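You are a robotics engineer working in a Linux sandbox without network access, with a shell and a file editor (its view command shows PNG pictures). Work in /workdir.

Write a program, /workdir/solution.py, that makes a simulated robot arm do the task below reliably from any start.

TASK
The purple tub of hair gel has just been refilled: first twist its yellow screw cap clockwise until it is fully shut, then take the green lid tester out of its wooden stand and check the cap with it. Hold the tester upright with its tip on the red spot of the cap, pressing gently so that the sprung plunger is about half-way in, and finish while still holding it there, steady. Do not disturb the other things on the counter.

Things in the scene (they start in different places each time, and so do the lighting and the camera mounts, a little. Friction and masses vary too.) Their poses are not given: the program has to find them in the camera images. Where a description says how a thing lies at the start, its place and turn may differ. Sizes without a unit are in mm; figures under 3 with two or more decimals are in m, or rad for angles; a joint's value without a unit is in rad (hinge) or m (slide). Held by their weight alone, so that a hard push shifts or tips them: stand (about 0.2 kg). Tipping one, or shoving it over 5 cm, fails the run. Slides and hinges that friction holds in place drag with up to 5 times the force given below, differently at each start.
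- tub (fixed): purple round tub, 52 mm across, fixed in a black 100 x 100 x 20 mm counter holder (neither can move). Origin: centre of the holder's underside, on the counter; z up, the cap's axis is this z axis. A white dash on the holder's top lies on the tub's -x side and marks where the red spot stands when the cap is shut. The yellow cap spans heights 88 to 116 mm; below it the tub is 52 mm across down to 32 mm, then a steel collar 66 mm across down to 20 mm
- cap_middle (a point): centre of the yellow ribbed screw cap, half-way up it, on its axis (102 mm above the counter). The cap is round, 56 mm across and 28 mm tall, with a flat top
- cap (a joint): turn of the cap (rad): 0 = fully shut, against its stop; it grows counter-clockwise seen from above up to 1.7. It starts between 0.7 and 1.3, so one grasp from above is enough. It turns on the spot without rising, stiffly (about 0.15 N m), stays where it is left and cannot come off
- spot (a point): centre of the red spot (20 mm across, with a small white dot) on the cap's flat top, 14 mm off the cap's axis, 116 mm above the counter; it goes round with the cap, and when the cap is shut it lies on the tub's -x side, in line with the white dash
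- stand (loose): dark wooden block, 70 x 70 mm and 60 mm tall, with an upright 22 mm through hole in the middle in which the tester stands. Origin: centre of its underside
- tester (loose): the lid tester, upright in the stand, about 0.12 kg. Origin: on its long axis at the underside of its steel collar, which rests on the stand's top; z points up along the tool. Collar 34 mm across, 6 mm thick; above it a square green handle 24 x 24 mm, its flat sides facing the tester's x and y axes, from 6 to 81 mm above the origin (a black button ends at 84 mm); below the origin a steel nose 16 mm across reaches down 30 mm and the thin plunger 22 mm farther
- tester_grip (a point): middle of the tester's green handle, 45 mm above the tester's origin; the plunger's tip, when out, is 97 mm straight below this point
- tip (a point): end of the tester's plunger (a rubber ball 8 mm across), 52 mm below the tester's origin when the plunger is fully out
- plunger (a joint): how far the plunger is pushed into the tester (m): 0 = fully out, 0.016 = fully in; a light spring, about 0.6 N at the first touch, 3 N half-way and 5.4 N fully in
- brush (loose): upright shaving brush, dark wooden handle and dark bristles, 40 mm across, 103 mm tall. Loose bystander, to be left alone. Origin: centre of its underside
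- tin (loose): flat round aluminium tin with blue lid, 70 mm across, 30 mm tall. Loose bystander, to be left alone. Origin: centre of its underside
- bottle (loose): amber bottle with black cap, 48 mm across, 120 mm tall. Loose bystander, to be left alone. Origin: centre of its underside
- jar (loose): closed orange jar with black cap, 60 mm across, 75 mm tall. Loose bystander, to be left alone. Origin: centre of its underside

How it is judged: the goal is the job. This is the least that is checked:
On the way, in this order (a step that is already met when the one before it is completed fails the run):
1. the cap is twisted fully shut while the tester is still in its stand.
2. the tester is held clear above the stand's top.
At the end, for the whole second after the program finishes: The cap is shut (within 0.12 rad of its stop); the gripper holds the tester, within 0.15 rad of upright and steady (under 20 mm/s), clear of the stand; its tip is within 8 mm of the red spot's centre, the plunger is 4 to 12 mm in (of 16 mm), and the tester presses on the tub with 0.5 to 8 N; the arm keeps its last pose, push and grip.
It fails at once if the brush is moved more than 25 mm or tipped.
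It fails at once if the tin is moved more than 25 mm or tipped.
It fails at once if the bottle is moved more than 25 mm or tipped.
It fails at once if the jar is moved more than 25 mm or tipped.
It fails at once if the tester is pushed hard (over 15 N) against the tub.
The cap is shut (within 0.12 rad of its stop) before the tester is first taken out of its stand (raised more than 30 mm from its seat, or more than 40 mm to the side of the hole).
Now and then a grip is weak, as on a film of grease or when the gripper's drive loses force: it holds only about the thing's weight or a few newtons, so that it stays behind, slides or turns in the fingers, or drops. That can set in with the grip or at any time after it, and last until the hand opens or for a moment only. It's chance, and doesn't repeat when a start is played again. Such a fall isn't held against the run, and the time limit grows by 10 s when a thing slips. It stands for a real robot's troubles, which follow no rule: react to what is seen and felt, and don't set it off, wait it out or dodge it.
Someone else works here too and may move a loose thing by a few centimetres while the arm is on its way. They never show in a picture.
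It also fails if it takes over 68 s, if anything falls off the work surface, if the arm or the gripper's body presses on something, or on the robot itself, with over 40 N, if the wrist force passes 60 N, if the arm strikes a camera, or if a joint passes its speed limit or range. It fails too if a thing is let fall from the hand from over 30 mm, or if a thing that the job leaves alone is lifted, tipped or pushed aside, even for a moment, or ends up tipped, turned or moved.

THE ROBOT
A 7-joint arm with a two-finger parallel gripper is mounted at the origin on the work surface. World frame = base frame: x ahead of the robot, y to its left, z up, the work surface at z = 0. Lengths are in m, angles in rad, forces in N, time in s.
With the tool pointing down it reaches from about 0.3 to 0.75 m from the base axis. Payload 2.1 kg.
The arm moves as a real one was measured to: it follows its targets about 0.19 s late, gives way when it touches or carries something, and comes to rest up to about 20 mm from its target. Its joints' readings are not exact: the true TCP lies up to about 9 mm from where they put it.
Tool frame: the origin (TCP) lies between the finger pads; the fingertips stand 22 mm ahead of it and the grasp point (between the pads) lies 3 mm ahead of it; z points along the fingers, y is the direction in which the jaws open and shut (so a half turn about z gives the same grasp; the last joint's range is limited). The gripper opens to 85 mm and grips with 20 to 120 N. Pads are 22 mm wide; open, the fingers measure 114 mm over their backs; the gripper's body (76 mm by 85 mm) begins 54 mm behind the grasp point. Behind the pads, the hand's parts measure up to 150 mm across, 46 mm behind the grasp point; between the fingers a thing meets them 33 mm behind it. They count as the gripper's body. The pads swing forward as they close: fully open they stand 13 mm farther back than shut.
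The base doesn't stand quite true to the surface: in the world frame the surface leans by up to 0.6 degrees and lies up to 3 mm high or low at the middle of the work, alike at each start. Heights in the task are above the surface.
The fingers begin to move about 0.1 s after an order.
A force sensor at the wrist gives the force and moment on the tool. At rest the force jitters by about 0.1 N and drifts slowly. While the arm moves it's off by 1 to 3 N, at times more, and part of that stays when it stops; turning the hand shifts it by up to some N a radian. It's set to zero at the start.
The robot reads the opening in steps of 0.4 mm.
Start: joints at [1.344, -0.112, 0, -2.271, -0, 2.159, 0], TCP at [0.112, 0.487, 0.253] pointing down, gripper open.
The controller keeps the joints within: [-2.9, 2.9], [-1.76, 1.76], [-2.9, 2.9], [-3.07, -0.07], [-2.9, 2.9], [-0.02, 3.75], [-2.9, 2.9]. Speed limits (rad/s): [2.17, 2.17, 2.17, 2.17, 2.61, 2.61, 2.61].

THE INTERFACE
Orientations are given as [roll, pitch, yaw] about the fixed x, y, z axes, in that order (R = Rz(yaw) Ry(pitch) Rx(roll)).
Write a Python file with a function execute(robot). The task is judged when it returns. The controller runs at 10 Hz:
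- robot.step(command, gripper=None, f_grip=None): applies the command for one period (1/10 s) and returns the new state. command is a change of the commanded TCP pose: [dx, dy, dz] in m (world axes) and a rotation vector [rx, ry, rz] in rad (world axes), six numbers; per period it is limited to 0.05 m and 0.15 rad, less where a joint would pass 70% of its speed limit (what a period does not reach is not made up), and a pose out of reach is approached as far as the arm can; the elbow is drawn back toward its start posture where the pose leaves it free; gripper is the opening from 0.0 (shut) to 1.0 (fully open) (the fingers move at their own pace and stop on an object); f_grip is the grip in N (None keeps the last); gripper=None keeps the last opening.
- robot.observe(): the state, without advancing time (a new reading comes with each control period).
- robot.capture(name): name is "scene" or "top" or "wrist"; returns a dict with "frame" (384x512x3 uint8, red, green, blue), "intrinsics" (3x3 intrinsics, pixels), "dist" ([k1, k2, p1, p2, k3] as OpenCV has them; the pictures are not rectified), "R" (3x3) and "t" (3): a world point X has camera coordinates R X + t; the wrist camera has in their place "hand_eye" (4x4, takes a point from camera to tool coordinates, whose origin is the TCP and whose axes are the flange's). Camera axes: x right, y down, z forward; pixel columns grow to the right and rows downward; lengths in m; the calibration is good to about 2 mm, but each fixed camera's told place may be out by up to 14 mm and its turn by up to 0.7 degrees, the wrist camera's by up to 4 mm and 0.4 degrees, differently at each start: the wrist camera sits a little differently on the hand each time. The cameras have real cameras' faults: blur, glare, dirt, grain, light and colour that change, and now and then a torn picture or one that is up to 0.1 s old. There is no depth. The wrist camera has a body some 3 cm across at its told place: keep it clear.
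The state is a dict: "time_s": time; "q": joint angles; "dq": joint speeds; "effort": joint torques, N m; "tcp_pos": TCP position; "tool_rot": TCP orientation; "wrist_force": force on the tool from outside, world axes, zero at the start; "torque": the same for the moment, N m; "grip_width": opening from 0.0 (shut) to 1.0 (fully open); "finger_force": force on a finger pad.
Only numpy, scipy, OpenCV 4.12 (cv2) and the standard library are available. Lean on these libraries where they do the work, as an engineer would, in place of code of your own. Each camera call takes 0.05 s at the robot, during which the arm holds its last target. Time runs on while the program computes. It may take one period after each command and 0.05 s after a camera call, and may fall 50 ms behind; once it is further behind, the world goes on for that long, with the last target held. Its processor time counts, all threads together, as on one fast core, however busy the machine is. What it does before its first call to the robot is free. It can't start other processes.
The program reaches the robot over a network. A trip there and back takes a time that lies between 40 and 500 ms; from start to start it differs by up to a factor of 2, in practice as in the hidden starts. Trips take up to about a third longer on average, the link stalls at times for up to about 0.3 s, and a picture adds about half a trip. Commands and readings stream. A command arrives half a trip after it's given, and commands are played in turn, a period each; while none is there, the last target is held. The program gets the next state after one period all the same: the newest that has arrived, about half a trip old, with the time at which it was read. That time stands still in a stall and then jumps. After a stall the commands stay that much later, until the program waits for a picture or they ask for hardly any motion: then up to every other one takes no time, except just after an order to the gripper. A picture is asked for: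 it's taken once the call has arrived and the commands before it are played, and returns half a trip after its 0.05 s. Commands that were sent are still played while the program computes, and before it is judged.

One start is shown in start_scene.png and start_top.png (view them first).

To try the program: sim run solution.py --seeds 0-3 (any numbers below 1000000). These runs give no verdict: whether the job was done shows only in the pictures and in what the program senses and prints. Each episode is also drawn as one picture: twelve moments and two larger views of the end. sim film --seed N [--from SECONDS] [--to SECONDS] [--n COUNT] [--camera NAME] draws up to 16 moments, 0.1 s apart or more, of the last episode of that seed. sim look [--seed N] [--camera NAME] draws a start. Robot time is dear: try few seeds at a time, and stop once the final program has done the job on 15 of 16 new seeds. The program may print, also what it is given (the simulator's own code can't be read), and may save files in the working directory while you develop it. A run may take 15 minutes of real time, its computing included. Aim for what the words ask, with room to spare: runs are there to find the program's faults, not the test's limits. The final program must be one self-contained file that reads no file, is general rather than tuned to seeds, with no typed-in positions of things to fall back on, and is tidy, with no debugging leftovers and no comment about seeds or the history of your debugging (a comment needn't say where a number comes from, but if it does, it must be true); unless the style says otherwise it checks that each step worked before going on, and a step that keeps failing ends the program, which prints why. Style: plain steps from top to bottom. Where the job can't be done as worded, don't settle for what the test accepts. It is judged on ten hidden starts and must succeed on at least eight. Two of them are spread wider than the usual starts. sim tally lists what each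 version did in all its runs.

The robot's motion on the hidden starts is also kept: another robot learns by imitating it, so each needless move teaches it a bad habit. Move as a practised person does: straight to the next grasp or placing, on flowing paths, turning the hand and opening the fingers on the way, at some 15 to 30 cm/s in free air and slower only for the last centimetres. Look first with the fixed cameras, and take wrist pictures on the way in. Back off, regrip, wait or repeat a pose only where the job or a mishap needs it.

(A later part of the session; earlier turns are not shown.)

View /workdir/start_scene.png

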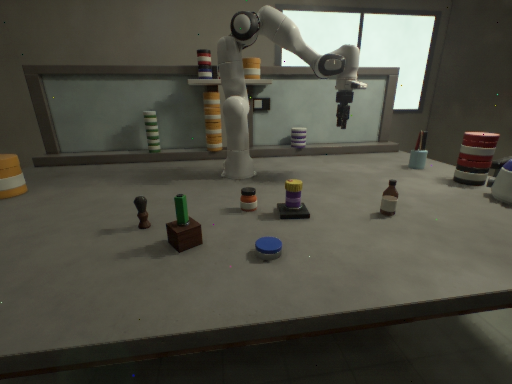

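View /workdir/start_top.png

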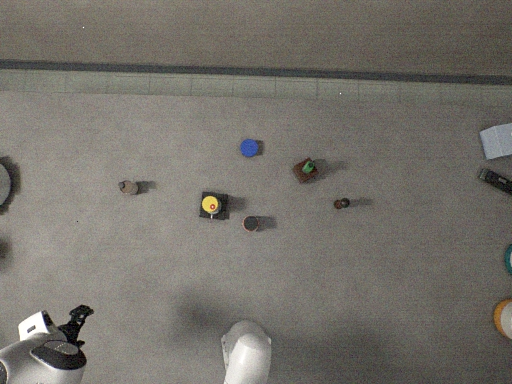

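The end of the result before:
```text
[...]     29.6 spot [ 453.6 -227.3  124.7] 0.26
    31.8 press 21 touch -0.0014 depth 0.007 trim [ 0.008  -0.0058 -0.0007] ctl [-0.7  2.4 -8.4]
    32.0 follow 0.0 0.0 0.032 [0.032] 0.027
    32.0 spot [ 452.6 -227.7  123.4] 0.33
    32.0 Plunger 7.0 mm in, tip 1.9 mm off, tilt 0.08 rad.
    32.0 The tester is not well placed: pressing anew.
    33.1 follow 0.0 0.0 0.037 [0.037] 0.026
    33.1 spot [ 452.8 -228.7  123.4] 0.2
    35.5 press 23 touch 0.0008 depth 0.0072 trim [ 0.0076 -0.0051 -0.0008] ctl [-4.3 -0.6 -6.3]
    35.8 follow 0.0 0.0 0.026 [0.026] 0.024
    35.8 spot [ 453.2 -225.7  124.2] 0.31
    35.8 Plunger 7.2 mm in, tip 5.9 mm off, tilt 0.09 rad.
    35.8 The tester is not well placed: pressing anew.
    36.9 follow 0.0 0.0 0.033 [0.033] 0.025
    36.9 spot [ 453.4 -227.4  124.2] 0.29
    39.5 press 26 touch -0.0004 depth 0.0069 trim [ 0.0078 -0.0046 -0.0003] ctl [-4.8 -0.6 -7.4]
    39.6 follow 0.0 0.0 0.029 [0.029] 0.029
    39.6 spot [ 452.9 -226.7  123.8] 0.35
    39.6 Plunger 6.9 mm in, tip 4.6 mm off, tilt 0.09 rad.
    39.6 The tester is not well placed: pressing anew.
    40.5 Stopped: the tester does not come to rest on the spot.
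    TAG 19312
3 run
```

```bash
cd /workdir/dev; cat > an2.py <<'EOF'
from lib import *
import re
np.set_printoptions(linewidth=250)
for seed in (19,20,8,23,9):
    log,vs=load(seed); hold=None; print('seed',seed)
    for v in vs:
        if v.says and v.says[0].startswith('held') and v.state['finger_force']>30 and (hold is None or v.state['tcp_pos'][2]<0.06):
            p,ax=[np.array(x.split(),float) for x in re.findall(r'\[([^\]]*)\]',v.says[0])[:2]]
            hold=S.Hold(v,p/1000,np.arctan2(ax[0],-ax[2])); print('new')
        if hold is not None and v.state['finger_force']>30:
            st=hold.pos+S.pointing_down(0,hold.lean).apply(S.HANDLE_STRIPE)[None]
            print(' '.join('%2d'%max(x*100,-9) for x in S.strength(S.green,v.in_hand().sample(st))[0]))
            if hold.lean>0.3 and v.state['tcp_pos'][2]>0.15:
                sp=[s for s in v.says if s.startswith('spot')]
                if sp: S.see_cap(v,np.array(re.findall(r'\[([^\]]*)\]',sp[0])[0].split(),float)/1000)
EOF
python3 an2.py
```

```text
seed 19
new
 0  0  0  0  0  1  2  4  5  7  9 10 11 12 12 13 14 14 15 15 15 16 16 17 17 18 17 17 17 17 16 16 14 12  8  4  1  0  0  3  9 13 18 21 22 21 19 14  7  2  0 -1 -2  0
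 0  0  0  0  0  1  2  4  6  7  9 10 11 12 12 13 13 14 14 15 15 15 16 16 16 17 17 17 16 16 15 15 13 10  6  3  0  0  1  5  9 13 18 21 21 20 18 15  7  2  0  0  0  0
new
 0  0  0 -1 -1 -1 -1  0  7 12 14 15 15 16 16 15 15 15 15 15 15 14 13 12 13 13 13 13 13 13 12 12 12 12 11 10  7  1 -1  0  0 -1  0  5  6  3  4  5  5  5  6  6  6  5
 0  0  0  0  0 -1  0  1  4  6  8 11 11 11 11 10 11 12 12 12 12 12 12 13 13 13 13 13 13 14 14 15 14 14 14 13 10  3 -1  0  0 -1  3 11  6  2  2  2  2  3  4  5  7  8
cap [ 496.7 -251.   118.4] 0.6
-1 -1  0  0  0  0  0  0  1  3  5  6  7  9  9  9 10  9  9  9  8  9 10 11 12 12 12 13 13 14 14 14 13 13 13 14 10  2 -1  0  0  0  3 10  7  3  3  3  3  4  5  6  8  8
cap [ 494.7 -254.6  119. ] 0.57
 0  0  0  0  0  0  0  2  8 10 12 14 15 13 12 12 13 13 13 13 13 12 13 12 12 12 13 14 14 14 13 14 14 13 14 14  9  0 -3 -3 -2 -1  3 11  8  3  3  4  4  5  6  7  9  9
cap [ 494.5 -252.   122.1] 2.54
 0  0  0  0  0  0  0  0  2  6  8  9 10 10  9  7  7  6  7  7  7  7  8  9  9 12 13 13 13 13 14 15 14 15 14 14 14 10  4  1  0  0  0  2  9  8  9 10 10  9  9  7  6  5
cap [ 494.  -253.6  119.7] 0.63
-1 -1 -1 -1 -1 -1  0  0  0  1  3  4  6  7  7  7  8  7  8  8  8  8  9  9  9  9  9 11 10  9  9 10 10 10 11 11 11 10  3  0 -1 -2 -3  0  3  4  4  4  4  3  3  2  2  1
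cap [ 494.3 -252.4  122. ] 0.51
seed 20
new
-3 -3 -3 -2 -1  0  2  5  8 12 14 17 18 19 20 21 21 22 23 23 24 24 25 25 25 25 26 26 26 26 26 25 24 21 17 11  4  1  1  5 12 18 21 22 21 19 17 11  3 -1 -2 -2 -2 -2
-3 -3 -3 -2 -1  0  2  5  9 12 15 17 18 19 20 21 21 22 23 23 24 24 24 24 25 25 25 25 25 25 25 24 23 20 16 11  4  0  0  5 12 18 21 22 21 19 17 11  3  0 -1 -1 -1 -2
new
-4 -4 -4 -5 -5 -5 -6 -2 19 23 23 23 23 23 23 23 23 23 23 23 23 23 23 23 23 23 23 24 23 22 22 21 20 19 18 19 19 20 20 20 20 18 15 11  7  2  3  3  3  3  3  3  3  3
-4 -4 -4 -3 -4 -4 -4 -1  7 11 14 16 18 19 18 17 18 18 19 19 19 18 18 18 19 19 19 18 20 19 20 19 19 19 19 19 19 19 19 19 18 17 16 13  9  4  5  6  6  7  7  7  7  8
cap [ 474.6 -237.6  117.2] 0.46
-4 -4 -4 -3 -4 -4 -4 -3  6 11 13 15 16 17 16 15 16 17 17 17 17 18 18 18 19 18 19 19 18 18 19 20 20 19 19 19 19 19 18 18 18 18 16 14 10  4  4  5  6  7  8  8  8  8
cap [ 466.7 -239.   118.9] 0.37
-4 -3 -3 -3 -2 -2 -2  0  9 13 17 18 18 19 18 18 18 18 18 18 18 19 18 18 19 20 20 20 20 20 21 20 19 19 18 18 17 18 18 19 19 19 16 14 11  5  7  8  8  8  9  9  9  9
cap [ 465.3 -237.5  120.6] 0.97
-4 -4 -3 -3 -3 -3 -3 -2  7 13 15 17 18 18 18 18 18 18 18 18 18 19 19 20 19 19 19 20 20 19 19 20 19 19 18 18 18 18 18 18 18 18 17 15 10  4  5  6  7  7  8  9  9  9
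cap [ 465.1 -238.9  118.9] 0.52
-3 -3 -3 -4 -2 -2 -2  0  7 13 15 17 18 20 19 18 18 17 18 18 19 19 20 19 20 21 21 20 20 20 20 20 21 20 19 19 18 18 18 20 19 18 17 14 11  6  7  7  8  9  9  9  9  9
cap [ 465.3 -237.6  120.6] 0.76
-4 -4 -4 -3 -2 -3 -4 -1  8 12 15 16 16 17 18 17 17 17 18 18 18 19 19 19 19 19 19 19 20 20 19 19 19 19 19 19 19 19 19 18 18 17 16 14 10  3  5  6  7  7  8  8  8  9
cap [ 465.4 -238.5  119.6] 0.51
-3 -3 -4 -3 -3 -3 -3 -1  6 12 15 17 18 18 18 18 19 18 19 20 18 19 19 19 19 19 19 20 20 20 20 20 19 19 19 18 18 18 18 18 18 18 17 15 11  4  5  6  7  8  9  9  9  9
cap [ 465.5 -237.3  120.7] 0.81
-4 -3 -3 -3 -3 -4 -4 -1  7 14 15 17 18 18 18 18 17 17 18 19 19 19 19 19 19 19 19 20 20 20 20 19 19 19 19 19 19 19 18 19 19 18 16 14 10  3  5  6  7  8  8  9  9  9
cap [ 465.3 -238.9  119.3] 0.52
-4 -4 -4 -3 -3 -3 -3 -1  8 12 15 17 18 18 19 19 19 19 19 20 19 19 18 18 19 19 19 20 20 20 20 19 19 19 19 18 18 18 18 19 19 18 17 14 10  5  5  6  7  7  8  8  8  8
cap [ 465.6 -237.4  120.7] 0.69
seed 8
new
-2 -2 -2 -1  0  1  3  6  9 11 12 14 14 15 16 16 17 18 19 20 20 21 21 22 22 22 22 22 22 21 21 20 19 16 11  5  1  0  0  3 10 16 21 24 25 24 21 17  9  2  0  0  0  0
-2 -2 -2 -1  0  2  4  7  9 11 13 14 15 16 17 17 18 19 19 20 20 20 20 21 21 21 21 21 21 21 21 20 19 16 11  6  2  0  0  3  9 16 21 24 24 24 21 17  9  2  0  0  0  0
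-3 -3 -3 -3 -2 -1  0  1  3  4  5  6  7  8  8  9 10 10 11 11 11 12 12 12 12 13 13 13 13 14 14 13 12 10  7  4  1  0  0  2  7 13 18 22 23 23 21 19 13  5  0  0  0  0
-3 -3 -3 -3 -2 -1  0  1  3  5  6  7  8  9  9 10 11 11 12 12 12 13 13 13 14 14 14 14 14 14 15 14 13 10  7  4  1  0  0  2  6 12 18 22 23 22 20 17 11  4  0  0  0  0
-4 -4 -4 -3 -3 -2  0  1  3  4  6  6  7  8  8  9 10 10 11 11 12 12 13 13 13 14 14 14 14 14 15 14 13 11  7  4  1  0  0  2  6 13 18 22 23 23 21 19 13  5  0  0 -1 -1
seed 23
new
-1 -1 -2 -2 -1 -1  0  0  1  2  3  4  6  7  9 11 12 13 14 15 16 17 17 17 17 17 17 17 18 18 18 17 15 11  6  2  0  0  0  3  8 13 16 18 18 18 15 12  7  2  0  0  0  0
-1 -2 -2 -2 -1  0  0  0  1  2  3  5  6  8 10 12 13 14 15 16 16 17 17 17 17 17 17 18 18 18 18 17 15 11  7  2  0  0  1  3  9 13 16 18 19 18 16 14  8  3  0  0  0  0
 0 -1 -1 -1 -1  0  0  1  2  3  5  6  7  8  9  9 10 10 11 11 11 11 11 11 12 12 12 12 12 13 12 12 11  9  6  3  1  0  1  4  9 13 17 19 20 19 17 14  8  2  0  0  0  0
-1 -2 -2 -2 -1  0  0  1  2  4  5  6  7  8  9 10 10 11 11 11 11 11 11 12 12 12 12 12 13 13 13 12 11  9  6  3  1  0  1  4  9 14 17 19 20 19 17 14  8  2  0  0  0  0
-2 -2 -2 -1 -1  0  1  2  3  5  6  7  8  9  9 10 11 11 11 11 11 11 12 12 12 12 12 12 12 13 12 12 11  9  6  3  1  0  0  2  6 11 15 18 20 19 17 15 10  3  0  0  0  0
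seed 9
new
-3 -2 -1  0  1  3  5  7  9 10 12 12 13 14 15 16 16 17 17 18 18 18 18 18 18 19 19 19 19 19 19 19 19 19 20 20 19 20 20 20 20 20 20 21 21 20 19 16 10  3  0 -1 -1 -1
-3 -2 -1  0  2  4  7  9 11 12 14 14 15 16 17 17 18 18 18 18 19 19 19 19 19 19 20 20 20 20 20 20 20 20 20 21 21 21 20 20 20 21 21 21 21 21 19 16 10  2 -1 -2 -2 -2
 0  0  2  4  7 10 13 15 17 18 19 20 20 20 21 21 21 21 21 22 22 22 22 22 22 22 22 22 22 23 23 23 23 23 23 23 23 23 23 23 23 23 23 22 21 20 18 15  9  2  0 -1 -1 -1
 0  0  2  4  7 10 13 15 17 18 19 20 20 20 21 21 21 22 22 22 22 22 22 22 22 23 23 23 23 23 23 23 23 23 23 23 23 23 23 23 23 23 23 22 20 19 18 15 10  2  0 -1 -2 -2
 0  0  2  4  7 10 13 15 17 18 19 19 20 20 21 21 21 22 22 22 22 22 23 23 23 23 23 23 23 23 23 23 23 23 24 24 23 23 23 23 23 23 23 22 20 19 18 16  9  2 -1 -2 -2 -2
 0  0  1  3  6 10 13 15 17 18 19 20 20 20 21 21 21 21 21 22 22 22 22 22 22 23 23 23 23 23 23 23 23 23 23 24 24 24 24 24 24 24 23 22 20 19 18 15  9  1  0 -1 -1 -1
```

```bash
cd /workdir; cp solution.py dev/v3.py; cat > solution.py <<'EOF'
"""Twist the tub's cap shut, take the lid tester from its stand and press it on the red spot.

The fixed cameras give rough places. The wrist camera refines them on the way in, by fitting each
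thing's known shape to its coloured outline. The cap's stop and the plunger's travel are felt.
The steps are at the end of the file, in the order in which do_job() takes them.
"""
import copy
from collections import deque

import cv2
import numpy as np
from scipy.interpolate import BSpline, PchipInterpolator
from scipy.optimize import least_squares
from scipy.spatial.transform import Rotation, Slerp

UP = np.array([0.0, 0.0, 1.0])

# The things (m, rad, N).
CAP_RADIUS, CAP_HEIGHT, CAP_TOP, HOLDER_TOP = 0.028, 0.028, 0.116, 0.020
SPOT_RADIUS, SPOT_OFFSET = 0.010, 0.014
STAND_TOP, HANDLE_WIDTH, HANDLE_MIDDLE, TIP_LENGTH = 0.060, 0.024, 0.044, 0.052
LYING_HEIGHT, LYING_SLOPE = 0.014, 0.064  # a fallen tester rests on its collar and its handle's end
SPRING_PRELOAD, SPRING_RATE, HALF_WAY = 0.6, 300.0, 0.008

# The arm (s, m).
PERIOD, FULL_OPENING = 0.1, 0.085
LAG = 0.28  # from giving an aim to reading that the hand is there
PICTURE_AGE = 0.09  # how much older a picture is than the reading that comes with it
SHORTFALL = 0.003  # friction stops a descending hand about this far off, toward the base

# The way the job is done (m, rad, N, N m).
CAP_YAW, CAP_DEPTH, CAP_GRIP = 0.8, 0.006, 70
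STOP_TORQUE = 1.1  # well above the stiffest cap's drag
TESTER_OPENING, TESTER_GRIP, FULL_GRIP = 0.060, 60, 120
GRIP_HEIGHT, HOVER_HEIGHT = 0.066, 0.116  # of the TCP above the tester's origin
PICK_PITCHES = (-0.7, -0.4)  # leaning over a fallen tester, the hand need not end up level
BUMP_FORCE = 10.0
TRIES = 4


class Failure(Exception):
    """A step keeps failing, so the job ends."""


class Dropped(Exception):
    """The tester is no longer between the fingers."""


# ---------------------------------------------------------------- geometry

def wrap(angle, period=2 * np.pi):
    return (angle + period / 2) % period - period / 2


def heading(vector):
    return np.arctan2(vector[1], vector[0])


def level(angle):
    """The level unit vector with the given heading."""
    return np.array([np.cos(angle), np.sin(angle), 0.0])


def apart(a, b):
    """Distance between two points as seen from above."""
    return np.linalg.norm((a - b)[:2])


def at_z(point, z):
    return np.r_[point[:2], z]


def ring(radius, count=48):
    return radius * np.array([level(angle) for angle in np.arange(count) * 2 * np.pi / count])


def around(point, radius, below=0.0, above=0.0):
    """Rim points of an upright cylinder."""
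    return point + np.r_[ring(radius, 16) - below * UP, ring(radius, 16) + above * UP]


def upright(yaw=0.0):
    return Rotation.from_rotvec(yaw * UP)


def pointing_down(yaw, pitch=0.0):
    """The hand's orientation; pitch swings the fingers forward, toward the heading yaw."""
    return Rotation.from_euler("xyz", [np.pi, -pitch, yaw])


def yaw_of(rot):
    return heading(rot.apply([1, 0, 0]))


CAP_SHAPE = np.r_[ring(CAP_RADIUS), ring(CAP_RADIUS) - CAP_HEIGHT * UP]
SPOT_SHAPE = ring(SPOT_RADIUS)
HANDLE_SHAPE = np.concatenate([  # a box with rounded edges
    ring(radius, 8) + [x, y, z] for x in (-0.009, 0.009) for y in (-0.009, 0.009)
    for radius, z in ((0.001, 0.006), (0.003, 0.009), (0.003, 0.078), (0.001, 0.081))])
HANDLE_STRIPE = np.array(  # up the middle of the side that faces the wrist camera, and over the top
    [[-0.012, 0, z] for z in np.arange(-0.009, 0.081, 0.002)] +
    [[x, 0, 0.081] for x in np.arange(-0.012, -0.003, 0.001)])
HAND_SHAPE = np.array([  # the partly open hand, in the tool frame
    [x * np.interp(-z, [0.03, 0.05], [0.011, 0.040]),
     y * np.interp(-z, [0.0, 0.045, 0.09], [0.045, 0.065, 0.043]), z]
    for x in (-1, 0, 1) for y in np.linspace(-1, 1, 7) for z in np.arange(-0.2, 0.02, 0.01)])
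REACH = np.array([[x, y, 0.11] for x in (0.22, 0.8) for y in (-0.55, 0.55)])  # where to search

# Picture directions in which an outline's extent is measured. The hand and what it holds
# hide things from the bottom of the wrist picture, which leaves their upper sides clear.
ALL_SIDES = ring(1)[:, :2]
UPPER_SIDES = ALL_SIDES[(ALL_SIDES[:, 1] < -0.1) & (ALL_SIDES[:, 0] > -0.75)]


# ---------------------------------------------------------------- seeing

def yellow(r, g, b):
    return np.minimum(r, g) - b - 0.5 * np.abs(r - g)


def green(r, g, b):
    return g - np.maximum(r, b)


def red(r, g, b):
    return r - g - 0.7 * np.abs(g - b)


def strength(colour, pixels):
    """How strongly pixels show a colour, largely whatever their brightness."""
    r, g, b = np.moveaxis(pixels, -1, 0)
    return colour(r, g, b) / (np.maximum(np.maximum(r, g), b) + 50)


def middle(outline):
    return (outline.min(axis=0) + outline.max(axis=0)) / 2


class View:
    """A picture, balanced so that the counter is grey at 100, and the camera that took it."""

    def __init__(self, shot, hand_pos=None, hand_rot=None):
        self.matrix = np.array(shot["intrinsics"], float)
        self.dist = np.array(shot["dist"], float)
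        if "hand_eye" in shot:
            self.hand_eye = np.array(shot["hand_eye"])
            self.axes = hand_rot.as_matrix() @ self.hand_eye[:3, :3]
            self.eye = hand_pos + hand_rot.apply(self.hand_eye[:3, 3])
        else:
            self.axes = np.transpose(shot["R"])
            self.eye = -self.axes @ shot["t"]
        image = cv2.GaussianBlur(shot["frame"].astype(np.float32), (0, 0), 0.7)
        grey = np.median(image[:240:4, ::4].reshape(-1, 3), axis=0)
        self.image = image * (100 / np.maximum(grey, 1))

    def in_hand(self):
        """The same wrist picture, placed in the tool frame."""
        view = copy.copy(self)
        view.axes, view.eye = self.hand_eye[:3, :3], self.hand_eye[:3, 3]
        return view

    def project(self, points):
        local = (np.reshape(points, (-1, 3)) - self.eye) @ self.axes
        return cv2.projectPoints(local, np.zeros(3), np.zeros(3), self.matrix, self.dist)[0][:, 0]

    def point_at(self, pixel, height):
        """The point at the given height that a pixel shows."""
        flat = cv2.undistortPoints(np.reshape(pixel, (1, 1, 2)), self.matrix, self.dist)
        ray = self.axes @ np.append(flat, 1)
        return self.eye + ray * (height - self.eye[2]) / ray[2]

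    def sample(self, points):
        """The picture's colours at a two-dimensional array of points."""
        pixels = self.project(points).astype(np.float32).reshape(*points.shape[:2], 2)
        return cv2.remap(self.image, pixels, None, cv2.INTER_LINEAR)

    def outline(self, colour, region):
        """Convex outline of the strongest patch of a colour in a region's picture, or None."""
        inside = np.zeros(self.image.shape[:2], np.uint8)
        corners = self.project(region).clip(-2000, 2000).astype(np.int32)
        cv2.fillConvexPoly(inside, cv2.convexHull(corners), 1)
        x, y, w, h = cv2.boundingRect(inside)
        if min(w, h) < 4:
            return None
        score = strength(colour, self.image[y:y + h, x:x + w]) * inside[y:y + h, x:x + w]
        smooth = cv2.GaussianBlur(score, (0, 0), 1.0)
        if smooth.max() < 0.07:
            return None
        labels = cv2.connectedComponents(np.uint8(smooth > max(0.05, smooth.max() / 4)))[1]
        patch = labels == 1 + np.bincount(labels.ravel(), smooth.ravel() ** 2)[1:].argmax()
        if patch.sum() < 15:
            return None
        half = np.percentile(score[patch], 65) / 2
        score *= cv2.dilate(np.uint8(patch), np.ones((5, 5), np.uint8))
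        fine = cv2.findNonZero(np.uint8(cv2.resize(score, None, fx=4, fy=4) > half))
        return (cv2.convexHull(fine)[:, 0] + 0.5) / 4 - 0.5 + [x, y]

    def fit(self, outline, shape, pos, rot, doubt, sides=ALL_SIDES):
        """Move a convex shape until its picture has the outline's extent on each side.

        doubt says how far x, y, z and yaw may be out. Returns the pose and the misfit in pixels.
        """
        extent = (outline @ sides.T).max(axis=0)

        def pose(change):
            x, y, z, yaw = change * doubt
            return pos + [x, y, z], upright(yaw) * rot

        def misfit(change):
            place, turn = pose(change)
            return (self.project(place + turn.apply(shape)) @ sides.T).max(axis=0) - extent

        best = least_squares(lambda change: np.r_[np.arcsinh(2 * misfit(change)) / 2, change],
                             np.zeros(4), method="lm", xtol=1e-3, ftol=1e-3, max_nfev=100).x
        return *pose(best), np.abs(misfit(best)).mean()


def locate(views, colour, region, height):
    """Rough place of a coloured thing of known height, or None.

    Where the views disagree, the larger patch is believed.
    """
    outlines = [(view, view.outline(colour, region)) for view in views]
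    seen = [(view, outline) for view, outline in outlines if outline is not None]
    seen.sort(key=lambda pair: -cv2.contourArea(np.float32(pair[1])))

    def misfit(point):
        return np.r_[np.ravel([view.project(point)[0] - middle(outline) for view, outline in seen]),
                     1000 * (point[2] - height)]

    while seen:
        best = least_squares(misfit, seen[0][0].point_at(middle(seen[0][1]), height))
        if np.abs(best.fun).max() < 15:
            return best.x
        seen.pop()
    return None


def is_clear(views, points, cap):
    """True if each point looks like bare counter in some view. The cap's known place trues the views."""
    taken = np.ones(len(points), bool)
    for view in views:
        counter = cv2.medianBlur(np.uint8(view.image.clip(0, 255)), 61)
        thing = np.abs(view.image - counter).max(axis=2) > 0.35 * counter.max(axis=2)
        thing = cv2.morphologyEx(np.uint8(thing), cv2.MORPH_CLOSE, np.ones((7, 7), np.uint8))
        pixels, outline = view.project(points), view.outline(yellow, REACH)
        if outline is not None:
            pixels += middle(outline) - view.project(cap - CAP_HEIGHT / 2 * UP)
        taken &= cv2.remap(thing, np.float32(pixels[None]), None, cv2.INTER_NEAREST)[0] > 0
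    return not taken.any()


def see_cap(view, guess):
    """Centre of the cap's top, or None."""
    outline = view.outline(yellow, around(guess, 0.10, CAP_HEIGHT))
    if outline is None:
        return None
    start = view.point_at(middle(outline), CAP_TOP - 0.01) + 0.01 * UP
    cap, _, misfit = view.fit(outline, CAP_SHAPE, start, upright(), [0.02, 0.02, 0.003, 0])
    return cap if misfit < 2.0 else None


def see_spot(view, cap, sides=ALL_SIDES):
    """Centre of the red spot, or None."""
    outline = view.outline(red, around(cap, CAP_RADIUS + 0.012))
    if outline is None:
        return None
    start = view.point_at(middle(outline), cap[2])
    spot, _, misfit = view.fit(outline, SPOT_SHAPE, start, upright(), [0.01, 0.01, 0, 0], sides)
    return spot if misfit < 1.5 else None


def see_dash(view, cap):
    """Heading from the tub's axis to the white dash, or None."""
    spokes = ring(1, 180)
    radii = np.linspace(0.039, 0.046, 4)[:, None, None]
    light = view.sample(cap - (CAP_TOP - HOLDER_TOP) * UP + radii * spokes).mean(axis=2)
    beside = np.maximum(np.roll(light, 5, axis=1), np.roll(light, -5, axis=1))
    ridge = np.median(light - beside, axis=0)
    ridge = (np.roll(ridge, -1) + ridge + np.roll(ridge, 1)) / 3
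    behind_tub = np.abs(wrap(heading(spokes.T) - heading(view.eye - cap))) > 1.9
    ridge[behind_tub] = 0
    return heading(spokes[ridge.argmax()]) if ridge.max() > 15 else None


def see_tester(view, guess):
    """Origin, yaw and misfit in pixels of the tester standing in its stand, or None."""
    outline = view.outline(green, around(guess, 0.11, 0, 0.085))
    if outline is None:
        return None
    start = view.point_at(middle(outline), guess[2] + 0.055) - 0.055 * UP
    widths = np.ptp(outline @ ALL_SIDES.T, axis=0)

    def mismatch(yaw):
        pixels = view.project(start + upright(yaw).apply(HANDLE_SHAPE))
        return np.std(np.ptp(pixels @ ALL_SIDES.T, axis=0) - widths)

    rot = upright(min(np.arange(0, np.pi / 2, 0.1), key=mismatch))
    pos, rot, misfit = view.fit(outline, HANDLE_SHAPE, start, rot, [0.02, 0.02, 0.002, 0.3])
    return (pos, yaw_of(rot), misfit) if misfit < 5.0 else None


def see_fallen(view, guess):
    """Origin and axis of the tester lying with its handle's middle near a point, or None."""
    outline = view.outline(green, around(guess, 0.10, 0, 0.02))
    if outline is None:
        return None
    flat = np.array([view.point_at(pixel, guess[2] + 0.006)[:2] for pixel in outline])
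    box = cv2.boxPoints(cv2.minAreaRect(np.float32(1000 * flat))) / 1000
    centre = at_z(box.mean(axis=0), guess[2])
    lengthwise = heading(max(box[1] - box[0], box[2] - box[1], key=np.linalg.norm))

    def nose_contrast(yaw):
        along = np.linspace(0.046, 0.070, 13)[:, None, None] * level(yaw)
        across = np.linspace(-0.014, 0.014, 15)[:, None] * level(yaw + np.pi / 2)
        return np.median(view.sample(centre - along + across).mean(axis=2).std(axis=1))

    yaw = max(lengthwise, lengthwise + np.pi, key=nose_contrast)
    rot = Rotation.from_euler("yz", [np.pi / 2 + LYING_SLOPE, yaw])
    start = centre - rot.apply(HANDLE_MIDDLE * UP)
    pos, rot, misfit = view.fit(outline, HANDLE_SHAPE, start, rot, [0.02, 0.02, 0.002, 0.2])
    return (pos, rot.apply(UP)) if misfit < 2.0 else None


def see_handle(view, guess, lean, doubt):
    """Tool-frame origin of the tester between the fingers, from the handle's lower end, or None."""
    view, rot = view.in_hand(), pointing_down(0, lean)
    outline = view.outline(green, guess + rot.apply(around(np.zeros(3), 0.035, 0.04, 0.09)))
    if outline is None:
        return None
    pos, _, misfit = view.fit(outline, HANDLE_SHAPE, guess, rot, [doubt, doubt, 0, 0], UPPER_SIDES)
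    return pos if misfit < 2.0 else None


class Hold:
    """How the tester sits in the hand: its origin in the tool frame and its lean between the pads.

    It is upright when the hand's pitch equals the lean.
    """

    def __init__(self, view, pos, lean):
        self.pos, self.lean = pos, lean
        self.pattern = self.green_along(view, pos + pointing_down(0, lean).apply(HANDLE_STRIPE)[None])

    @staticmethod
    def green_along(view, stripes):
        return np.interp(strength(green, view.in_hand().sample(stripes)), [0.01, 0.1], [0, 1])

    def axis(self):
        return pointing_down(0, self.lean).apply(UP)

    def tip(self):
        return self.pos - TIP_LENGTH * self.axis()

    def follow(self, view):
        """Find the handle's pattern again; returns how far it slid down and turned, or None."""
        slides, turns = np.mgrid[-8:20, -8:9].reshape(2, -1) * [[0.002], [0.03]]
        rots = Rotation.from_euler("xy", np.c_[np.full(len(turns), np.pi), -self.lean - turns])
        origins = Rotation.from_euler("y", -turns).apply(self.pos) - slides[:, None] * rots.apply(UP)
        stripes = origins[:, None] + HANDLE_STRIPE @ rots.inv().as_matrix()
        mismatch = np.abs(self.green_along(view, stripes) - self.pattern).mean(axis=1)
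        moved = (slides != 0) | (turns != 0)
        best = np.argmin(mismatch + 0.04 * moved + 0.3 * np.abs(turns))  # no change is likeliest
        if mismatch[best] > 0.3:
            return None
        self.pos, self.lean = origins[best], self.lean + turns[best]
        return slides[best], turns[best]


# ---------------------------------------------------------------- moving

class Arm:
    """The robot, steered by an aim (position, yaw, pitch) plus a trim that makes up for friction."""

    def __init__(self, robot):
        self.robot, self.time = robot, -np.inf
        self.track, self.aims = deque(maxlen=4), deque(maxlen=10)
        self.read(robot.observe())
        self.aim, self.yaw, self.pitch = self.pos, yaw_of(self.rot), 0.0
        self.sent, self.speed = self.pos, 0.0
        self.trim, self.pull = np.zeros(3), np.zeros(3)
        self.opening, self.grip = FULL_OPENING, CAP_GRIP

    def read(self, state):
        self.fresh, self.time = state["time_s"] > self.time, state["time_s"]
        self.pos = np.array(state["tcp_pos"])
        self.rot = Rotation.from_euler("xyz", state["tool_rot"])
        self.force, self.torque = np.array(state["wrist_force"]), np.array(state["torque"])
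        self.width, self.pinch = FULL_OPENING * state["grip_width"], state["finger_force"]
        if self.fresh:
            self.track.append((self.time, self.pos, self.rot))

    def askew(self):
        """The turn that the hand lacks to its aim, as a rotation vector."""
        return (pointing_down(self.yaw, self.pitch) * self.rot.inv()).as_rotvec()

    def step(self, aim=None, yaw=None, pitch=None, gain=0.0):
        """One control period. With a gain (per axis, if need be) a PI law adjusts the trim,
        and any orientation error beyond what friction causes is taken out."""
        aim = self.aim if aim is None else aim
        yaw = self.yaw if yaw is None else yaw
        pitch = self.pitch if pitch is None else pitch
        swing = (pointing_down(yaw, pitch) * pointing_down(self.yaw, self.pitch).inv()).as_rotvec()
        swing += np.max(gain) * (self.askew() - self.askew().clip(-0.035, 0.035))
        command = np.r_[aim + self.trim - self.sent, swing]
        self.speed = np.linalg.norm(aim - self.aim) / PERIOD
        self.sent, self.aim, self.yaw, self.pitch = aim + self.trim, aim, yaw, pitch
        self.read(self.robot.step(command, self.opening / FULL_OPENING, self.grip))
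        if self.fresh:
            self.aims.append(np.r_[self.time, aim])
            times, *columns = np.transpose(self.aims)
            due = np.array([np.interp(self.time - LAG, times, column) for column in columns])
            pull = gain * (due - self.pos)
            self.trim = np.clip(self.trim + pull + 3 * (pull - self.pull) * (gain > 0), -0.025, 0.025)
            self.pull = pull

    def glide(self, points, yaw=None, pitch=None, speed=0.28, end_speed=0.0, until=None):
        """Follow a smooth curve, drawn toward the inner points, to the last one, turning on the way.

        until() is called after each period; returns False if that cut the move short.
        """
        points = np.array([self.aim, *points])
        degree = min(2, len(points) - 1)
        knots = np.pad(np.linspace(0, 1, len(points) - degree + 1), degree, mode="edge")
        path = BSpline(knots, points, degree)(np.linspace(0, 1, 200))
        pieces = np.linalg.norm(np.diff(path, axis=0), axis=1) + 1e-9
        along, accel = np.cumsum(pieces) - pieces / 2, 0.5
        pace = np.sqrt(np.minimum(self.speed ** 2 + 2 * accel * along,
                                  end_speed ** 2 + 2 * accel * (pieces.sum() - along)))
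        clock = np.r_[0, np.cumsum(pieces / np.minimum(pace, speed))]
        first = np.array([self.yaw, self.pitch])
        swing = [self.yaw if yaw is None else yaw, self.pitch if pitch is None else pitch] - first
        steps = max(1, round(clock[-1] / PERIOD), int(np.ceil(np.abs(swing) @ [1 / 0.09, 1 / 0.06])))
        for share in np.arange(1, steps + 1) / steps:
            aim = np.array([np.interp(share * clock[-1], clock, column) for column in path.T])
            fading = 10 * np.linalg.norm(aim - self.aim)  # a trim holds only near where it was found
            self.trim = self.trim + fading * (SHORTFALL * level(heading(aim)) - self.trim)
            self.step(aim, *(first + swing * share ** 2 * (3 - 2 * share)))
            if until is not None and until():
                return False
        return True

    def sweep_toward(self, goal, via=(), yaw=None):
        """Travel toward a point, ending a little short of it and above it, still moving."""
        short = 0.025 * level(heading(self.aim - goal))
        self.glide([*via, goal + 3 * short + 0.05 * UP, goal + short + 0.04 * UP], yaw, end_speed=0.15)

    def sink_to(self, goal, yaw=None):
        """Curve down onto a point, slowing for a sharp picture."""
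        self.glide([goal + 0.025 * UP, goal], yaw, speed=0.15, end_speed=0.04)

    def wait(self, periods):
        for _ in range(periods):
            self.step()

    def settle(self):
        """Let the hand catch up with its aim, and trim it there if it stays off."""
        for count in range(15):
            if apart(self.pos, self.aim) < 0.0045 and abs(self.pos[2] - self.aim[2]) < 0.007:
                break
            self.step(gain=0.15 if count > 1 else 0.0)

    def bumped(self):
        return np.linalg.norm(self.force) > BUMP_FORCE

    def close(self, grip):
        """Shut the fingers until they come to rest."""
        self.opening, self.grip, start = 0.0, grip, self.width
        for _ in range(12):
            before = self.width
            self.step()
            if self.fresh and self.width < start - 0.003 and abs(self.width - before) < 0.002:
                break

    def release(self, opening):
        """Open the fingers until they are well off what they held."""
        self.opening, start = opening, self.width
        for _ in range(12):
            self.step()
            if self.width > min(start + 0.010, opening - 0.002):
                break

    def look(self):
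        """A wrist picture, placed where the hand was when it was taken; retaken after a stall."""
        while True:
            time, pos = self.time, self.pos
            shot = self.robot.capture("wrist")
            self.read(self.robot.observe())
            if self.fresh and (self.time - time < 0.35 or np.linalg.norm(self.pos - pos) < 0.006):
                break
        times, places, rots = zip(*self.track)
        moment = max(self.time - PICTURE_AGE, times[0])
        return View(shot, PchipInterpolator(times, places)(moment),
                    Slerp(times, Rotation.concatenate(rots))(moment))

    def find(self, see, what):
        """Take wrist pictures until see(view) finds something; returns that and the view."""
        for _ in range(TRIES):
            view = self.look()
            found = see(view)
            if found is not None:
                return found, view
        raise Failure(f"the wrist camera does not show {what}")


# ---------------------------------------------------------------- step 1: look

def survey(robot):
    """The fixed cameras' views, and rough places of the cap's top and the tester's origin."""
    for _ in range(TRIES):
        views = [View(robot.capture(name)) for name in ("top", "scene")]
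        cap = locate(views, yellow, REACH, CAP_TOP - CAP_HEIGHT / 2)
        handle = locate(views, green, REACH, STAND_TOP + HANDLE_MIDDLE)
        if cap is not None and handle is not None:
            return views, cap + CAP_HEIGHT / 2 * UP, handle - HANDLE_MIDDLE * UP
    raise Failure("the fixed cameras do not show both the cap and the tester")


# ---------------------------------------------------------------- step 2: shut the cap

def twist(arm, angle):
    """Turn clockwise, briskly through the angle (if known), then slowly.

    True if the stop is felt, and not much sooner than expected.
    """
    brisk, limit = (0.0, 1.9) if angle is None else (angle, angle + 0.5)
    start, turned, rate = arm.yaw, 0.0, 0.0
    while turned < limit and arm.pinch > CAP_GRIP / 4:
        rate = min(rate + 0.35, 1.1, np.sqrt(0.28 ** 2 + 5 * max(brisk - turned, 0)))
        turned += rate * PERIOD
        arm.step(yaw=start - turned)
        if arm.torque[2] > STOP_TORQUE:
            arm.step(yaw=min(yaw_of(arm.rot) - 0.03, arm.yaw + 0.13))  # stop straining against it
            return turned > brisk - 0.15
    return False


def shut_cap(arm, cap):
    """Twist the cap shut and let go of it. Returns the centre of its top and the spot's place."""
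    arm.sweep_toward(cap + 0.04 * UP, yaw=CAP_YAW)
    seen = see_cap(arm.look(), cap)
    cap = cap if seen is None else seen
    arm.sink_to(cap + 0.04 * UP)
    dash = None
    for attempt in range(TRIES + 1):
        cap, view = arm.find(lambda view: see_cap(view, cap), "the cap")
        spot, dash = see_spot(view, cap), see_dash(view, cap) or dash
        angle = None if spot is None or dash is None else wrap(heading(spot - cap) - dash)
        if angle is not None and not -0.25 < angle < 1.8:
            angle = dash = None
        shut_spot = cap if dash is None else cap + SPOT_OFFSET * level(dash)
        if attempt > 0 and angle is not None and angle < 0.0:
            return cap, shut_spot
        if attempt == TRIES:
            break
        yaw = CAP_YAW if angle is None else max(arm.yaw, angle - 0.6)
        if arm.glide([cap + 0.015 * UP, cap - CAP_DEPTH * UP], yaw, speed=0.08, until=arm.bumped):
            arm.settle()
            arm.close(CAP_GRIP)
            shut = abs(arm.width - 2 * CAP_RADIUS) < 0.006 and twist(arm, angle)
            arm.release(FULL_OPENING)
            if shut:
                return cap, shut_spot
        print("The cap's stop was not felt: looking again.")
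        arm.glide([cap + 0.05 * UP], speed=0.15)
        arm.wait(2)
    raise Failure("the cap does not shut")


# ---------------------------------------------------------------- step 3: take the tester

def square_to(arm, side):
    """The yaw nearest the hand's that sets the pads on the handle's flat sides."""
    return arm.yaw + wrap(side - arm.yaw, np.pi / 2)


def go_over_stand(arm, tester):
    """Move from the cap to just above the tester; returns its origin as seen on the way."""
    arm.sweep_toward(tester + HOVER_HEIGHT * UP, via=[at_z(arm.aim, tester[2] + 0.17)])
    seen, side, _ = see_tester(arm.look(), tester) or (tester, arm.yaw, None)
    tester = at_z(seen, tester[2])
    arm.opening = TESTER_OPENING
    arm.sink_to(tester + HOVER_HEIGHT * UP, square_to(arm, side))
    return tester


def reach_tester(arm, guess):
    """From above the stand, bring the open fingers down around the handle; returns its origin."""
    for _ in range(2 * TRIES):
        seen = see_tester(arm.look(), guess) or see_tester(arm.look(), guess)
        if seen is None:  # it may have been moved behind a finger
            arm.glide([guess + (HOVER_HEIGHT + 0.07) * UP], speed=0.15)
            continue
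        tester, side, misfit = seen
        guess, yaw = at_z(tester, guess[2]), square_to(arm, side)
        if misfit > 2.0 or apart(tester, arm.aim) > 0.015 or abs(yaw - arm.yaw) > 0.35:
            arm.glide([guess + HOVER_HEIGHT * UP], yaw, speed=0.12)
            continue
        path = [tester + (GRIP_HEIGHT + 0.03) * UP, tester + GRIP_HEIGHT * UP]
        if arm.glide(path, yaw, speed=0.08, until=arm.bumped):
            pos = see_handle(arm.look(), GRIP_HEIGHT * UP, 0.0, 0.02)
            if pos is not None and np.hypot(*pos[:2]) < 0.014:
                arm.settle()
                return tester
        print("The handle is not between the fingers: looking again.")
        arm.glide([at_z(arm.aim, guess[2] + HOVER_HEIGHT + 0.02)], speed=0.15)
        arm.wait(2)
    raise Failure("the fingers do not get around the tester's handle")


def on_handle(arm):
    return abs(arm.width - HANDLE_WIDTH) < 0.004


def grip_is_weak(arm):
    return arm.pinch < TESTER_GRIP / 2


def take_hold(arm, origin, axis):
    """Grip the handle of a tester with the given origin and axis; returns the Hold, or None."""
    arm.close(TESTER_GRIP)
    if not on_handle(arm):
        return None
    x, _, z = arm.rot.inv().apply(axis)
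    guess, lean = arm.rot.inv().apply(origin - arm.pos), np.arctan2(x, -z)
    pos, view = arm.find(lambda view: see_handle(view, guess, lean, 0.005), "the gripped handle")
    return None if grip_is_weak(arm) else Hold(view, pos, lean)


def draw_tester(arm, guess):
    """Grip the tester and start drawing it out, with a new grip if it slips; returns the Hold."""
    tester = reach_tester(arm, guess)
    for _ in range(TRIES):
        seat = arm.aim
        hold = take_hold(arm, tester, UP)
        if hold is not None:
            arm.glide([seat + 0.038 * UP], speed=0.08, end_speed=0.08, until=lambda: grip_is_weak(arm))
            slide, turn = hold.follow(arm.look()) or hold.follow(arm.look()) or (0.0, np.inf)
            if abs(slide) < 0.003 and abs(turn) < 0.05 and not grip_is_weak(arm):
                return hold
            arm.glide([seat + max(slide, 0) * UP], speed=0.06, until=arm.bumped)
        print("The grip on the tester is not sound: gripping anew.")
        if on_handle(arm):
            arm.release(HANDLE_WIDTH + 0.02)
            arm.glide([seat], speed=0.08)
            arm.settle()
        else:
            arm.release(TESTER_OPENING)
            arm.glide([tester + (HOVER_HEIGHT + 0.02) * UP], speed=0.15)
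            arm.wait(2)
            tester = reach_tester(arm, at_z(tester, guess[2]))
    raise Failure("the tester does not stay in the fingers")


# ---------------------------------------------------------------- step 4: carry it over the spot

def mind_grip(arm):
    """Squeeze harder if the pinch fades; raise Dropped if the fingers have shut on nothing."""
    if arm.width < HANDLE_WIDTH - 0.008:
        raise Dropped
    if grip_is_weak(arm):
        arm.grip = FULL_GRIP


def carry(arm, hold, cap, spot):
    """Carry the tester up, over everything on the counter, and down to just above the spot."""
    def tip_above(height):
        return spot + height * UP - pointing_down(yaw, hold.lean).apply(hold.tip())

    def follow(view):
        mind_grip(arm)
        return hold.follow(view)

    yaw = arm.yaw
    if abs(hold.lean) > 0.3:  # a leaning hand has most room in its joints when it points sideways
        yaw = heading(spot) + np.copysign(1.3, arm.yaw - heading(arm.aim))
    cruise = tip_above(0.07)
    rise = [at_z(arm.aim, max(arm.aim[2], height)) for height in (cruise[2] - 0.08, cruise[2])]
    arm.glide([*rise, cruise, tip_above(0.045)], yaw, hold.lean, end_speed=0.08,
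              until=lambda: mind_grip(arm))
    _, view = arm.find(follow, "the held tester")
    seen = see_spot(view, cap, UPPER_SIDES)
    spot = spot if seen is None else seen
    arm.glide([tip_above(0.035), tip_above(0.02)], yaw, hold.lean, speed=0.08, end_speed=0.04,
              until=lambda: mind_grip(arm))


# ---------------------------------------------------------------- step 5: press it on the spot

def sight(arm, hold, cap):
    """Update the hold and find the spot in one and the same picture; returns the spot and the view."""
    def see(view):
        mind_grip(arm)
        return None if hold.follow(view) is None else see_spot(view, cap, UPPER_SIDES)

    return arm.find(see, "the held tester and the red spot")


def spring_fit(felt):
    """From (tip height, force) pairs: the height of first touch and the force read in free air."""
    heights, forces = np.transpose(felt)
    touches = np.arange(-0.025, 0.02, 0.0005)
    depths = touches[:, None] - heights
    rest = forces - np.where(depths > 0, SPRING_PRELOAD + SPRING_RATE * depths, 0)
    zeros = np.median(rest, axis=1)
    cost = np.log1p(((rest - zeros[:, None]) / 0.4) ** 2).sum(axis=1) + (touches / 0.008) ** 2
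    return touches[cost.argmin()], zeros[cost.argmin()]


def press(arm, hold, cap):
    """Lower the tip on the spot until the plunger is felt to rest half-way in.

    Returns how much higher the cap was felt than expected and the plunger's travel, or None.
    """
    spot, view = sight(arm, hold, cap)
    slant = (view.eye - spot) / (view.eye - spot)[2] - UP
    height = (arm.aim + arm.rot.apply(hold.tip()) - spot)[2]
    felt, touch, zero, depth = [], 0.0, arm.force[2], 0.0
    for _ in range(60):
        if depth < 0.002:  # a cap lower than it seemed has its spot farther along the line of sight
            target, gain = spot + min(touch, 0) * slant, np.array([0.15, 0.15, 0.15])
        else:  # the rubber tip does not slide, so there is no steering it sideways
            gain = np.array([0, 0, 0.15])
        stride = PERIOD * (0.03 if height > touch + 0.003 else 0.022) * arm.fresh
        height += np.clip(touch - HALF_WAY - 0.0007 - height, -stride, stride)
        arm.step(target + height * UP - arm.rot.apply(hold.tip()), gain=gain * (len(felt) > 2))
        mind_grip(arm)
        if not arm.fresh:
            continue
        felt.append(((arm.pos + arm.rot.apply(hold.tip()) - spot)[2], arm.force[2]))
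        heights, forces = np.transpose(felt[-4:])
        if depth < 0.005:
            touch, zero = spring_fit(felt)
        else:  # from the latest readings only, in case the tester slides in the fingers
            touch = np.mean(heights + (forces - zero - SPRING_PRELOAD) / SPRING_RATE)
        depth = touch - heights[-1]
        if forces[-1] - zero > 7 or height < -0.035:
            break
        if abs(depth - HALF_WAY) < 0.0012 and np.ptp(heights) < 0.0008:
            return touch, depth
    return None


def check_cap(arm, hold, cap):
    """Press the tester on the spot, and lift it for another go if it is not well placed."""
    for _ in range(TRIES):
        pressed = press(arm, hold, cap)
        if pressed is not None:
            touch, depth = pressed
            cap = cap + touch * UP
            spot, _ = sight(arm, hold, cap)
            miss = apart(arm.pos + arm.rot.apply(hold.tip()), spot)
            tilt = np.arcsin(apart(arm.rot.apply(hold.axis()), UP))
            print(f"Plunger {1000 * depth:.1f} mm in, tip {1000 * miss:.1f} mm off, tilt {tilt:.2f} rad.")
            if miss < 0.005 and tilt < 0.08:
                return
        print("The tester is not well placed: pressing anew.")
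        arm.glide([arm.aim + 0.035 * UP], pitch=hold.lean, speed=0.08, until=lambda: mind_grip(arm))
        arm.wait(3)
    raise Failure("the tester does not come to rest on the spot")


# ---------------------------------------------------------------- after a drop: take it again

def pick_from_counter(arm, handle, start_views, cap):
    """Pick up the fallen tester with the hand leaning over its handle; returns the Hold."""
    def grasp_point():
        return origin + 0.055 * axis + 0.013 * UP

    arm.glide([at_z(handle, arm.aim[2]), at_z(handle, 0.2)])
    (origin, axis), _ = arm.find(lambda view: see_fallen(view, handle), "the fallen tester")
    yaw = heading(handle) + wrap(heading(axis) - heading(handle))
    for pitch in PICK_PITCHES:
        hand = grasp_point() + pointing_down(yaw, pitch).apply(HAND_SHAPE)
        if is_clear(start_views, hand[hand[:, 2] < 0.125], cap):
            break
    else:
        raise Failure("the fallen tester lies too close to other things to be picked up")
    back = pointing_down(yaw, pitch).apply(-UP)
    arm.glide([at_z(grasp_point() + 0.1 * back, 0.18)], yaw, pitch)
    for _ in range(TRIES):
        arm.glide([grasp_point() + 0.07 * back], speed=0.15)
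        arm.settle()
        if np.linalg.norm(arm.askew()) > 0.15 or np.linalg.norm(arm.aim - arm.pos) > 0.015:
            raise Failure("the fallen tester lies out of the hand's reach")
        (origin, seen_axis), _ = arm.find(lambda view: see_fallen(view, handle), "the fallen tester")
        if seen_axis @ axis < 0.9:
            raise Failure("it is not clear which way the fallen tester lies")
        axis, yaw = seen_axis, yaw + wrap(heading(seen_axis) - yaw)
        arm.glide([grasp_point() + 0.04 * back, grasp_point()], yaw, speed=0.06, until=arm.bumped)
        arm.settle()
        hold = take_hold(arm, origin, axis)
        if hold is not None:
            arm.glide([at_z(arm.aim, 0.15)], end_speed=0.2, until=lambda: mind_grip(arm))
            return hold
        arm.release(TESTER_OPENING)
    raise Failure("the fallen tester does not stay in the fingers")


def take_again(arm, stand, start_views, cap):
    """Find the dropped tester, back in its stand or on the counter, and take it; returns the Hold."""
    over_stand = apart(arm.pos, stand) < 0.08
    arm.opening = TESTER_OPENING
    arm.glide([at_z(stand if over_stand else arm.aim, max(arm.aim[2], 0.23))], pitch=0.0)
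    arm.wait(6)  # for the tester to come to rest
    view = arm.look()
    seen = see_tester(view, stand) if over_stand else None
    if seen is not None and seen[2] < 1.5 and apart(seen[0], stand) < 0.04:
        arm.sink_to(at_z(seen[0], stand[2] + HOVER_HEIGHT), square_to(arm, seen[1]))
        return draw_tester(arm, stand)
    views = [view, View(arm.robot.capture("top")), View(arm.robot.capture("scene"))]
    height = cap[2] - CAP_TOP + LYING_HEIGHT
    handle = locate(views, green, around(at_z(arm.pos, 0), 0.35, 0, 0.02), height)
    if handle is None:
        raise Failure("the dropped tester is not to be seen")
    return pick_from_counter(arm, at_z(handle, height), start_views, cap)


# ---------------------------------------------------------------- the job

def do_job(robot):
    arm = Arm(robot)
    views, cap, tester = survey(robot)
    cap, spot = shut_cap(arm, cap)
    tester = go_over_stand(arm, at_z(tester, cap[2] - CAP_TOP + STAND_TOP))
    for drops in range(TRIES):
        try:
            hold = take_again(arm, tester, views, cap) if drops else draw_tester(arm, tester)
            carry(arm, hold, cap, spot)
            check_cap(arm, hold, cap)
            return
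        except Dropped:
            print("The tester slipped out of the fingers.")
    raise Failure("the tester keeps slipping out")


def execute(robot):
    try:
        do_job(robot)
        print("Done: the cap is shut and the tester is held on the spot.")
    except Failure as failure:
        print(f"Stopped: {failure}.")
EOF
cat >> dev/harness.py <<'EOF'

def _fmt(r):
    if isinstance(r,tuple): return ' '.join(map(_fmt,r))
    if isinstance(r,np.ndarray): return str(np.round(r*1000,1))
    if isinstance(r,(float,np.floating)): return '%.4f'%r
    return str(r)
def _trace(f,name):
    def g(*a,**k):
        r=f(*a,**k)
        if name=='held' and r is not None: print(name,_fmt(r),np.round(pointing_down(0,a[2]).apply(UP),3))
        elif name=='twist': print(name,_fmt(a[1]),r)
        else: print(name,_fmt(r))
        return r
    return g
for _n,_k in dict(locate='locate',see_cap='cap',see_spot='spot',see_tester='tester',see_fallen='fallen',see_handle='held',twist='twist',press='press',is_clear='clear').items():
    globals()[_n]=_trace(globals()[_n],_k)
Hold.follow=_trace(Hold.follow,'follow')
EOF
cat > dev/capslip.py <<'EOF'

# emulate a cap grip that lets go part of the way, and a tester left behind, without a pinch signal
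_step=_Rec.step
def _dstep(s,c,g=None,f=None):
    s.k=getattr(s,'k',0); s.m=getattr(s,'m',0)
    last=[e[-1] for e in s.log if e[0]=='step'][-1:]
    if g==0 and c[5]<-0.01 and s.k<99: s.k+=1
    if 0<s.k<99 and g>0: s.k=99
    fake=False
    if 5<=s.k<99: g=0.70; fake=True
    if s.k==99 and g==0 and last[0]['grip_width']<0.33 and c[2]>0.002 and s.m==0: s.m=1
    if s.m==1 and g>0: s.m=2
    if s.m==1: g=0.305; fake=True
    st=_step(s,c,g,f); s.fake=fake
    return dict(st,finger_force=60.0) if fake else st
_Rec.step=_dstep
_obs=_Rec.observe
_Rec.observe=lambda s: dict(_obs(s),finger_force=60.0) if getattr(s,'fake',0) else _obs(s)
EOF
dev/run.sh 24-25 dev/capslip.py | grep -v -e drawn -e locate; dev/run.sh 20-21 dev/drop.py | grep -v -e drawn -e locate -e ' cap \[' -e 'tester \['
```

```text
seed 24: ran (27.86 s)
  peaks (forces smoothed over 0.04 s; joint_speed as a share of its limit): {'wrist_N': 16.07, 'joint_speed': 0.48}
  printed:
    3.9 cap [ 623.2 -263.2  118.2]
    4.6 cap [ 619.8 -258.2  119.5]
    4.6 spot [ 606.4 -265.4  119.5]
    8.6 twist 0.6662 False
    9.1 The cap's stop was not felt: looking again.
    10.3 cap [ 616.  -259.1  117.3]
    10.3 spot [ 602.1 -262.1  117.3]
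    13.4 twist 0.4277 True
    15.9 tester [435.8  98.4  62. ] 0.1515 0.4301
    16.9 tester [434.7 102.6  60.8] 0.1866 0.4047
    17.8 held [-4.9 -3.  66. ] [ 0. -0. -1.]
    18.6 held [-0.4  1.7 66.4] [-0.008 -0.    -1.   ]
    19.2 follow 0.0100 0.0000
    19.7 The grip on the tester is not sound: gripping anew.
    21.4 held [-0.7  1.7 67.8] [-0.008 -0.    -1.   ]
    22.1 follow 0.0000 0.0000
    24.4 follow 0.0000 0.0000
    24.4 spot [ 603.5 -259.1  117.3]
    24.8 follow 0.0000 0.0000
    24.8 spot [ 601.9 -256.2  117.3]
    26.3 press 0.0061 0.0077
    26.5 follow 0.0000 0.0000
    26.5 spot [ 602.3 -253.4  123.4]
    26.5 Plunger 7.7 mm in, tip 2.3 mm off, tilt 0.02 rad.
    26.5 Done: the cap is shut and the tester is held on the spot.
    TAG 56488
seed 25: ran (28.22 s, 0.23 s of it while the program computed)
  peaks (forces smoothed over 0.04 s; joint_speed as a share of its limit): {'wrist_N': 14.74, 'joint_speed': 0.48}
  printed:
    3.1 cap [6.026e+02 3.000e-01 1.147e+02]
    3.8 cap [596.8   4.5 115.8]
    3.8 spot [586.2  -6.9 115.8]
    8.0 twist 1.0363 False
    8.6 The cap's stop was not felt: looking again.
    10.0 cap [592.2  -3.  115.8]
    10.0 spot [580.5 -11.1 115.8]
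    13.9 twist 0.9202 True
    15.8 tester [ 403.2 -227.2   58.9] 0.1780 0.2997
    16.8 tester [ 400.6 -227.5   59. ] 0.1809 0.3827
    17.7 held [-7.1 -2.6 66. ] [ 0. -0. -1.]
    18.6 held [-3.8  1.6 66.6] [-0.001 -0.    -1.   ]
    19.3 follow 0.0140 0.0000
    19.9 The grip on the tester is not sound: gripping anew.
    21.4 held [-3.1  1.9 67.2] [-0.002 -0.    -1.   ]
    22.1 follow 0.0000 0.0000
    24.1 follow 0.0000 0.0000
    24.1 spot [575.8  -1.2 115.8]
    24.6 follow 0.0000 0.0000
    24.6 spot [576.7   1.2 115.8]
    26.6 press 0.0001 0.0075
    26.8 follow 0.0000 0.0000
    26.8 spot [576.3   1.7 115.9]
    26.8 Plunger 7.5 mm in, tip 1.7 mm off, tilt 0.02 rad.
    26.8 Done: the cap is shut and the tester is held on the spot.
    TAG 71815
2 run
seed 20: ran (18.52 s, 0.16 s of it while the program computed)
  peaks (forces smoothed over 0.04 s; joint_speed as a share of its limit): {'wrist_N': 11.61, 'joint_speed': 0.46}
  printed:
    4.2 spot [ 446.4 -242.8  121.4]
    7.2 twist 0.6818 True
    11.2 held [-2.8  0.3 66. ] [ 0. -0. -1.]
    11.9 held [ 0.   0.1 64.4] [-0.018 -0.    -1.   ]
    12.6 follow 0.0000 0.0000
    14.4 The tester slipped out of the fingers.
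    17.1 fallen [ 674.4 -302.1   23.4] [-817.4 -572.5  -64. ]
    17.1 clear False
    17.1 clear False
    17.1 Stopped: the fallen tester lies too close to other things to be picked up.
    TAG 19312
seed 21: ran (31.82 s, 0.28 s of it while the program computed)
  peaks (forces smoothed over 0.04 s; joint_speed as a share of its limit): {'wrist_N': 10.51, 'joint_speed': 0.41}
  printed:
    3.7 spot [507.5  82.7 116.6]
    6.7 twist 0.8398 True
    10.7 held [-1.1 -0.7 66. ] [ 0. -0. -1.]
    11.5 held [-0.   0.3 66.2] [-0.025 -0.    -1.   ]
    12.2 follow 0.0000 0.0000
    14.2 The tester slipped out of the fingers.
    16.9 fallen [417.8  96.5  18.4] [-187.2  980.2  -64. ]
    16.9 clear True
    21.2 fallen [416.5  97.4  20.7] [-178.3  981.9  -64. ]
    23.4 held [-35.6  -2.2  45.1] [ 0.799 -0.    -0.601]
    27.4 follow 0.0000 0.0000
    27.4 spot [506.5  84.1 116.6]
    28.0 follow 0.0000 0.0000
    28.0 spot [505.9  84.  116.6]
    30.3 press -0.0019 0.0071
    30.5 follow 0.0000 0.0000
    30.5 spot [506.8  87.4 114.7]
    30.5 Plunger 7.1 mm in, tip 2.9 mm off, tilt 0.03 rad.
    30.5 Done: the cap is shut and the tester is held on the spot.
    TAG 75307
2 run
```

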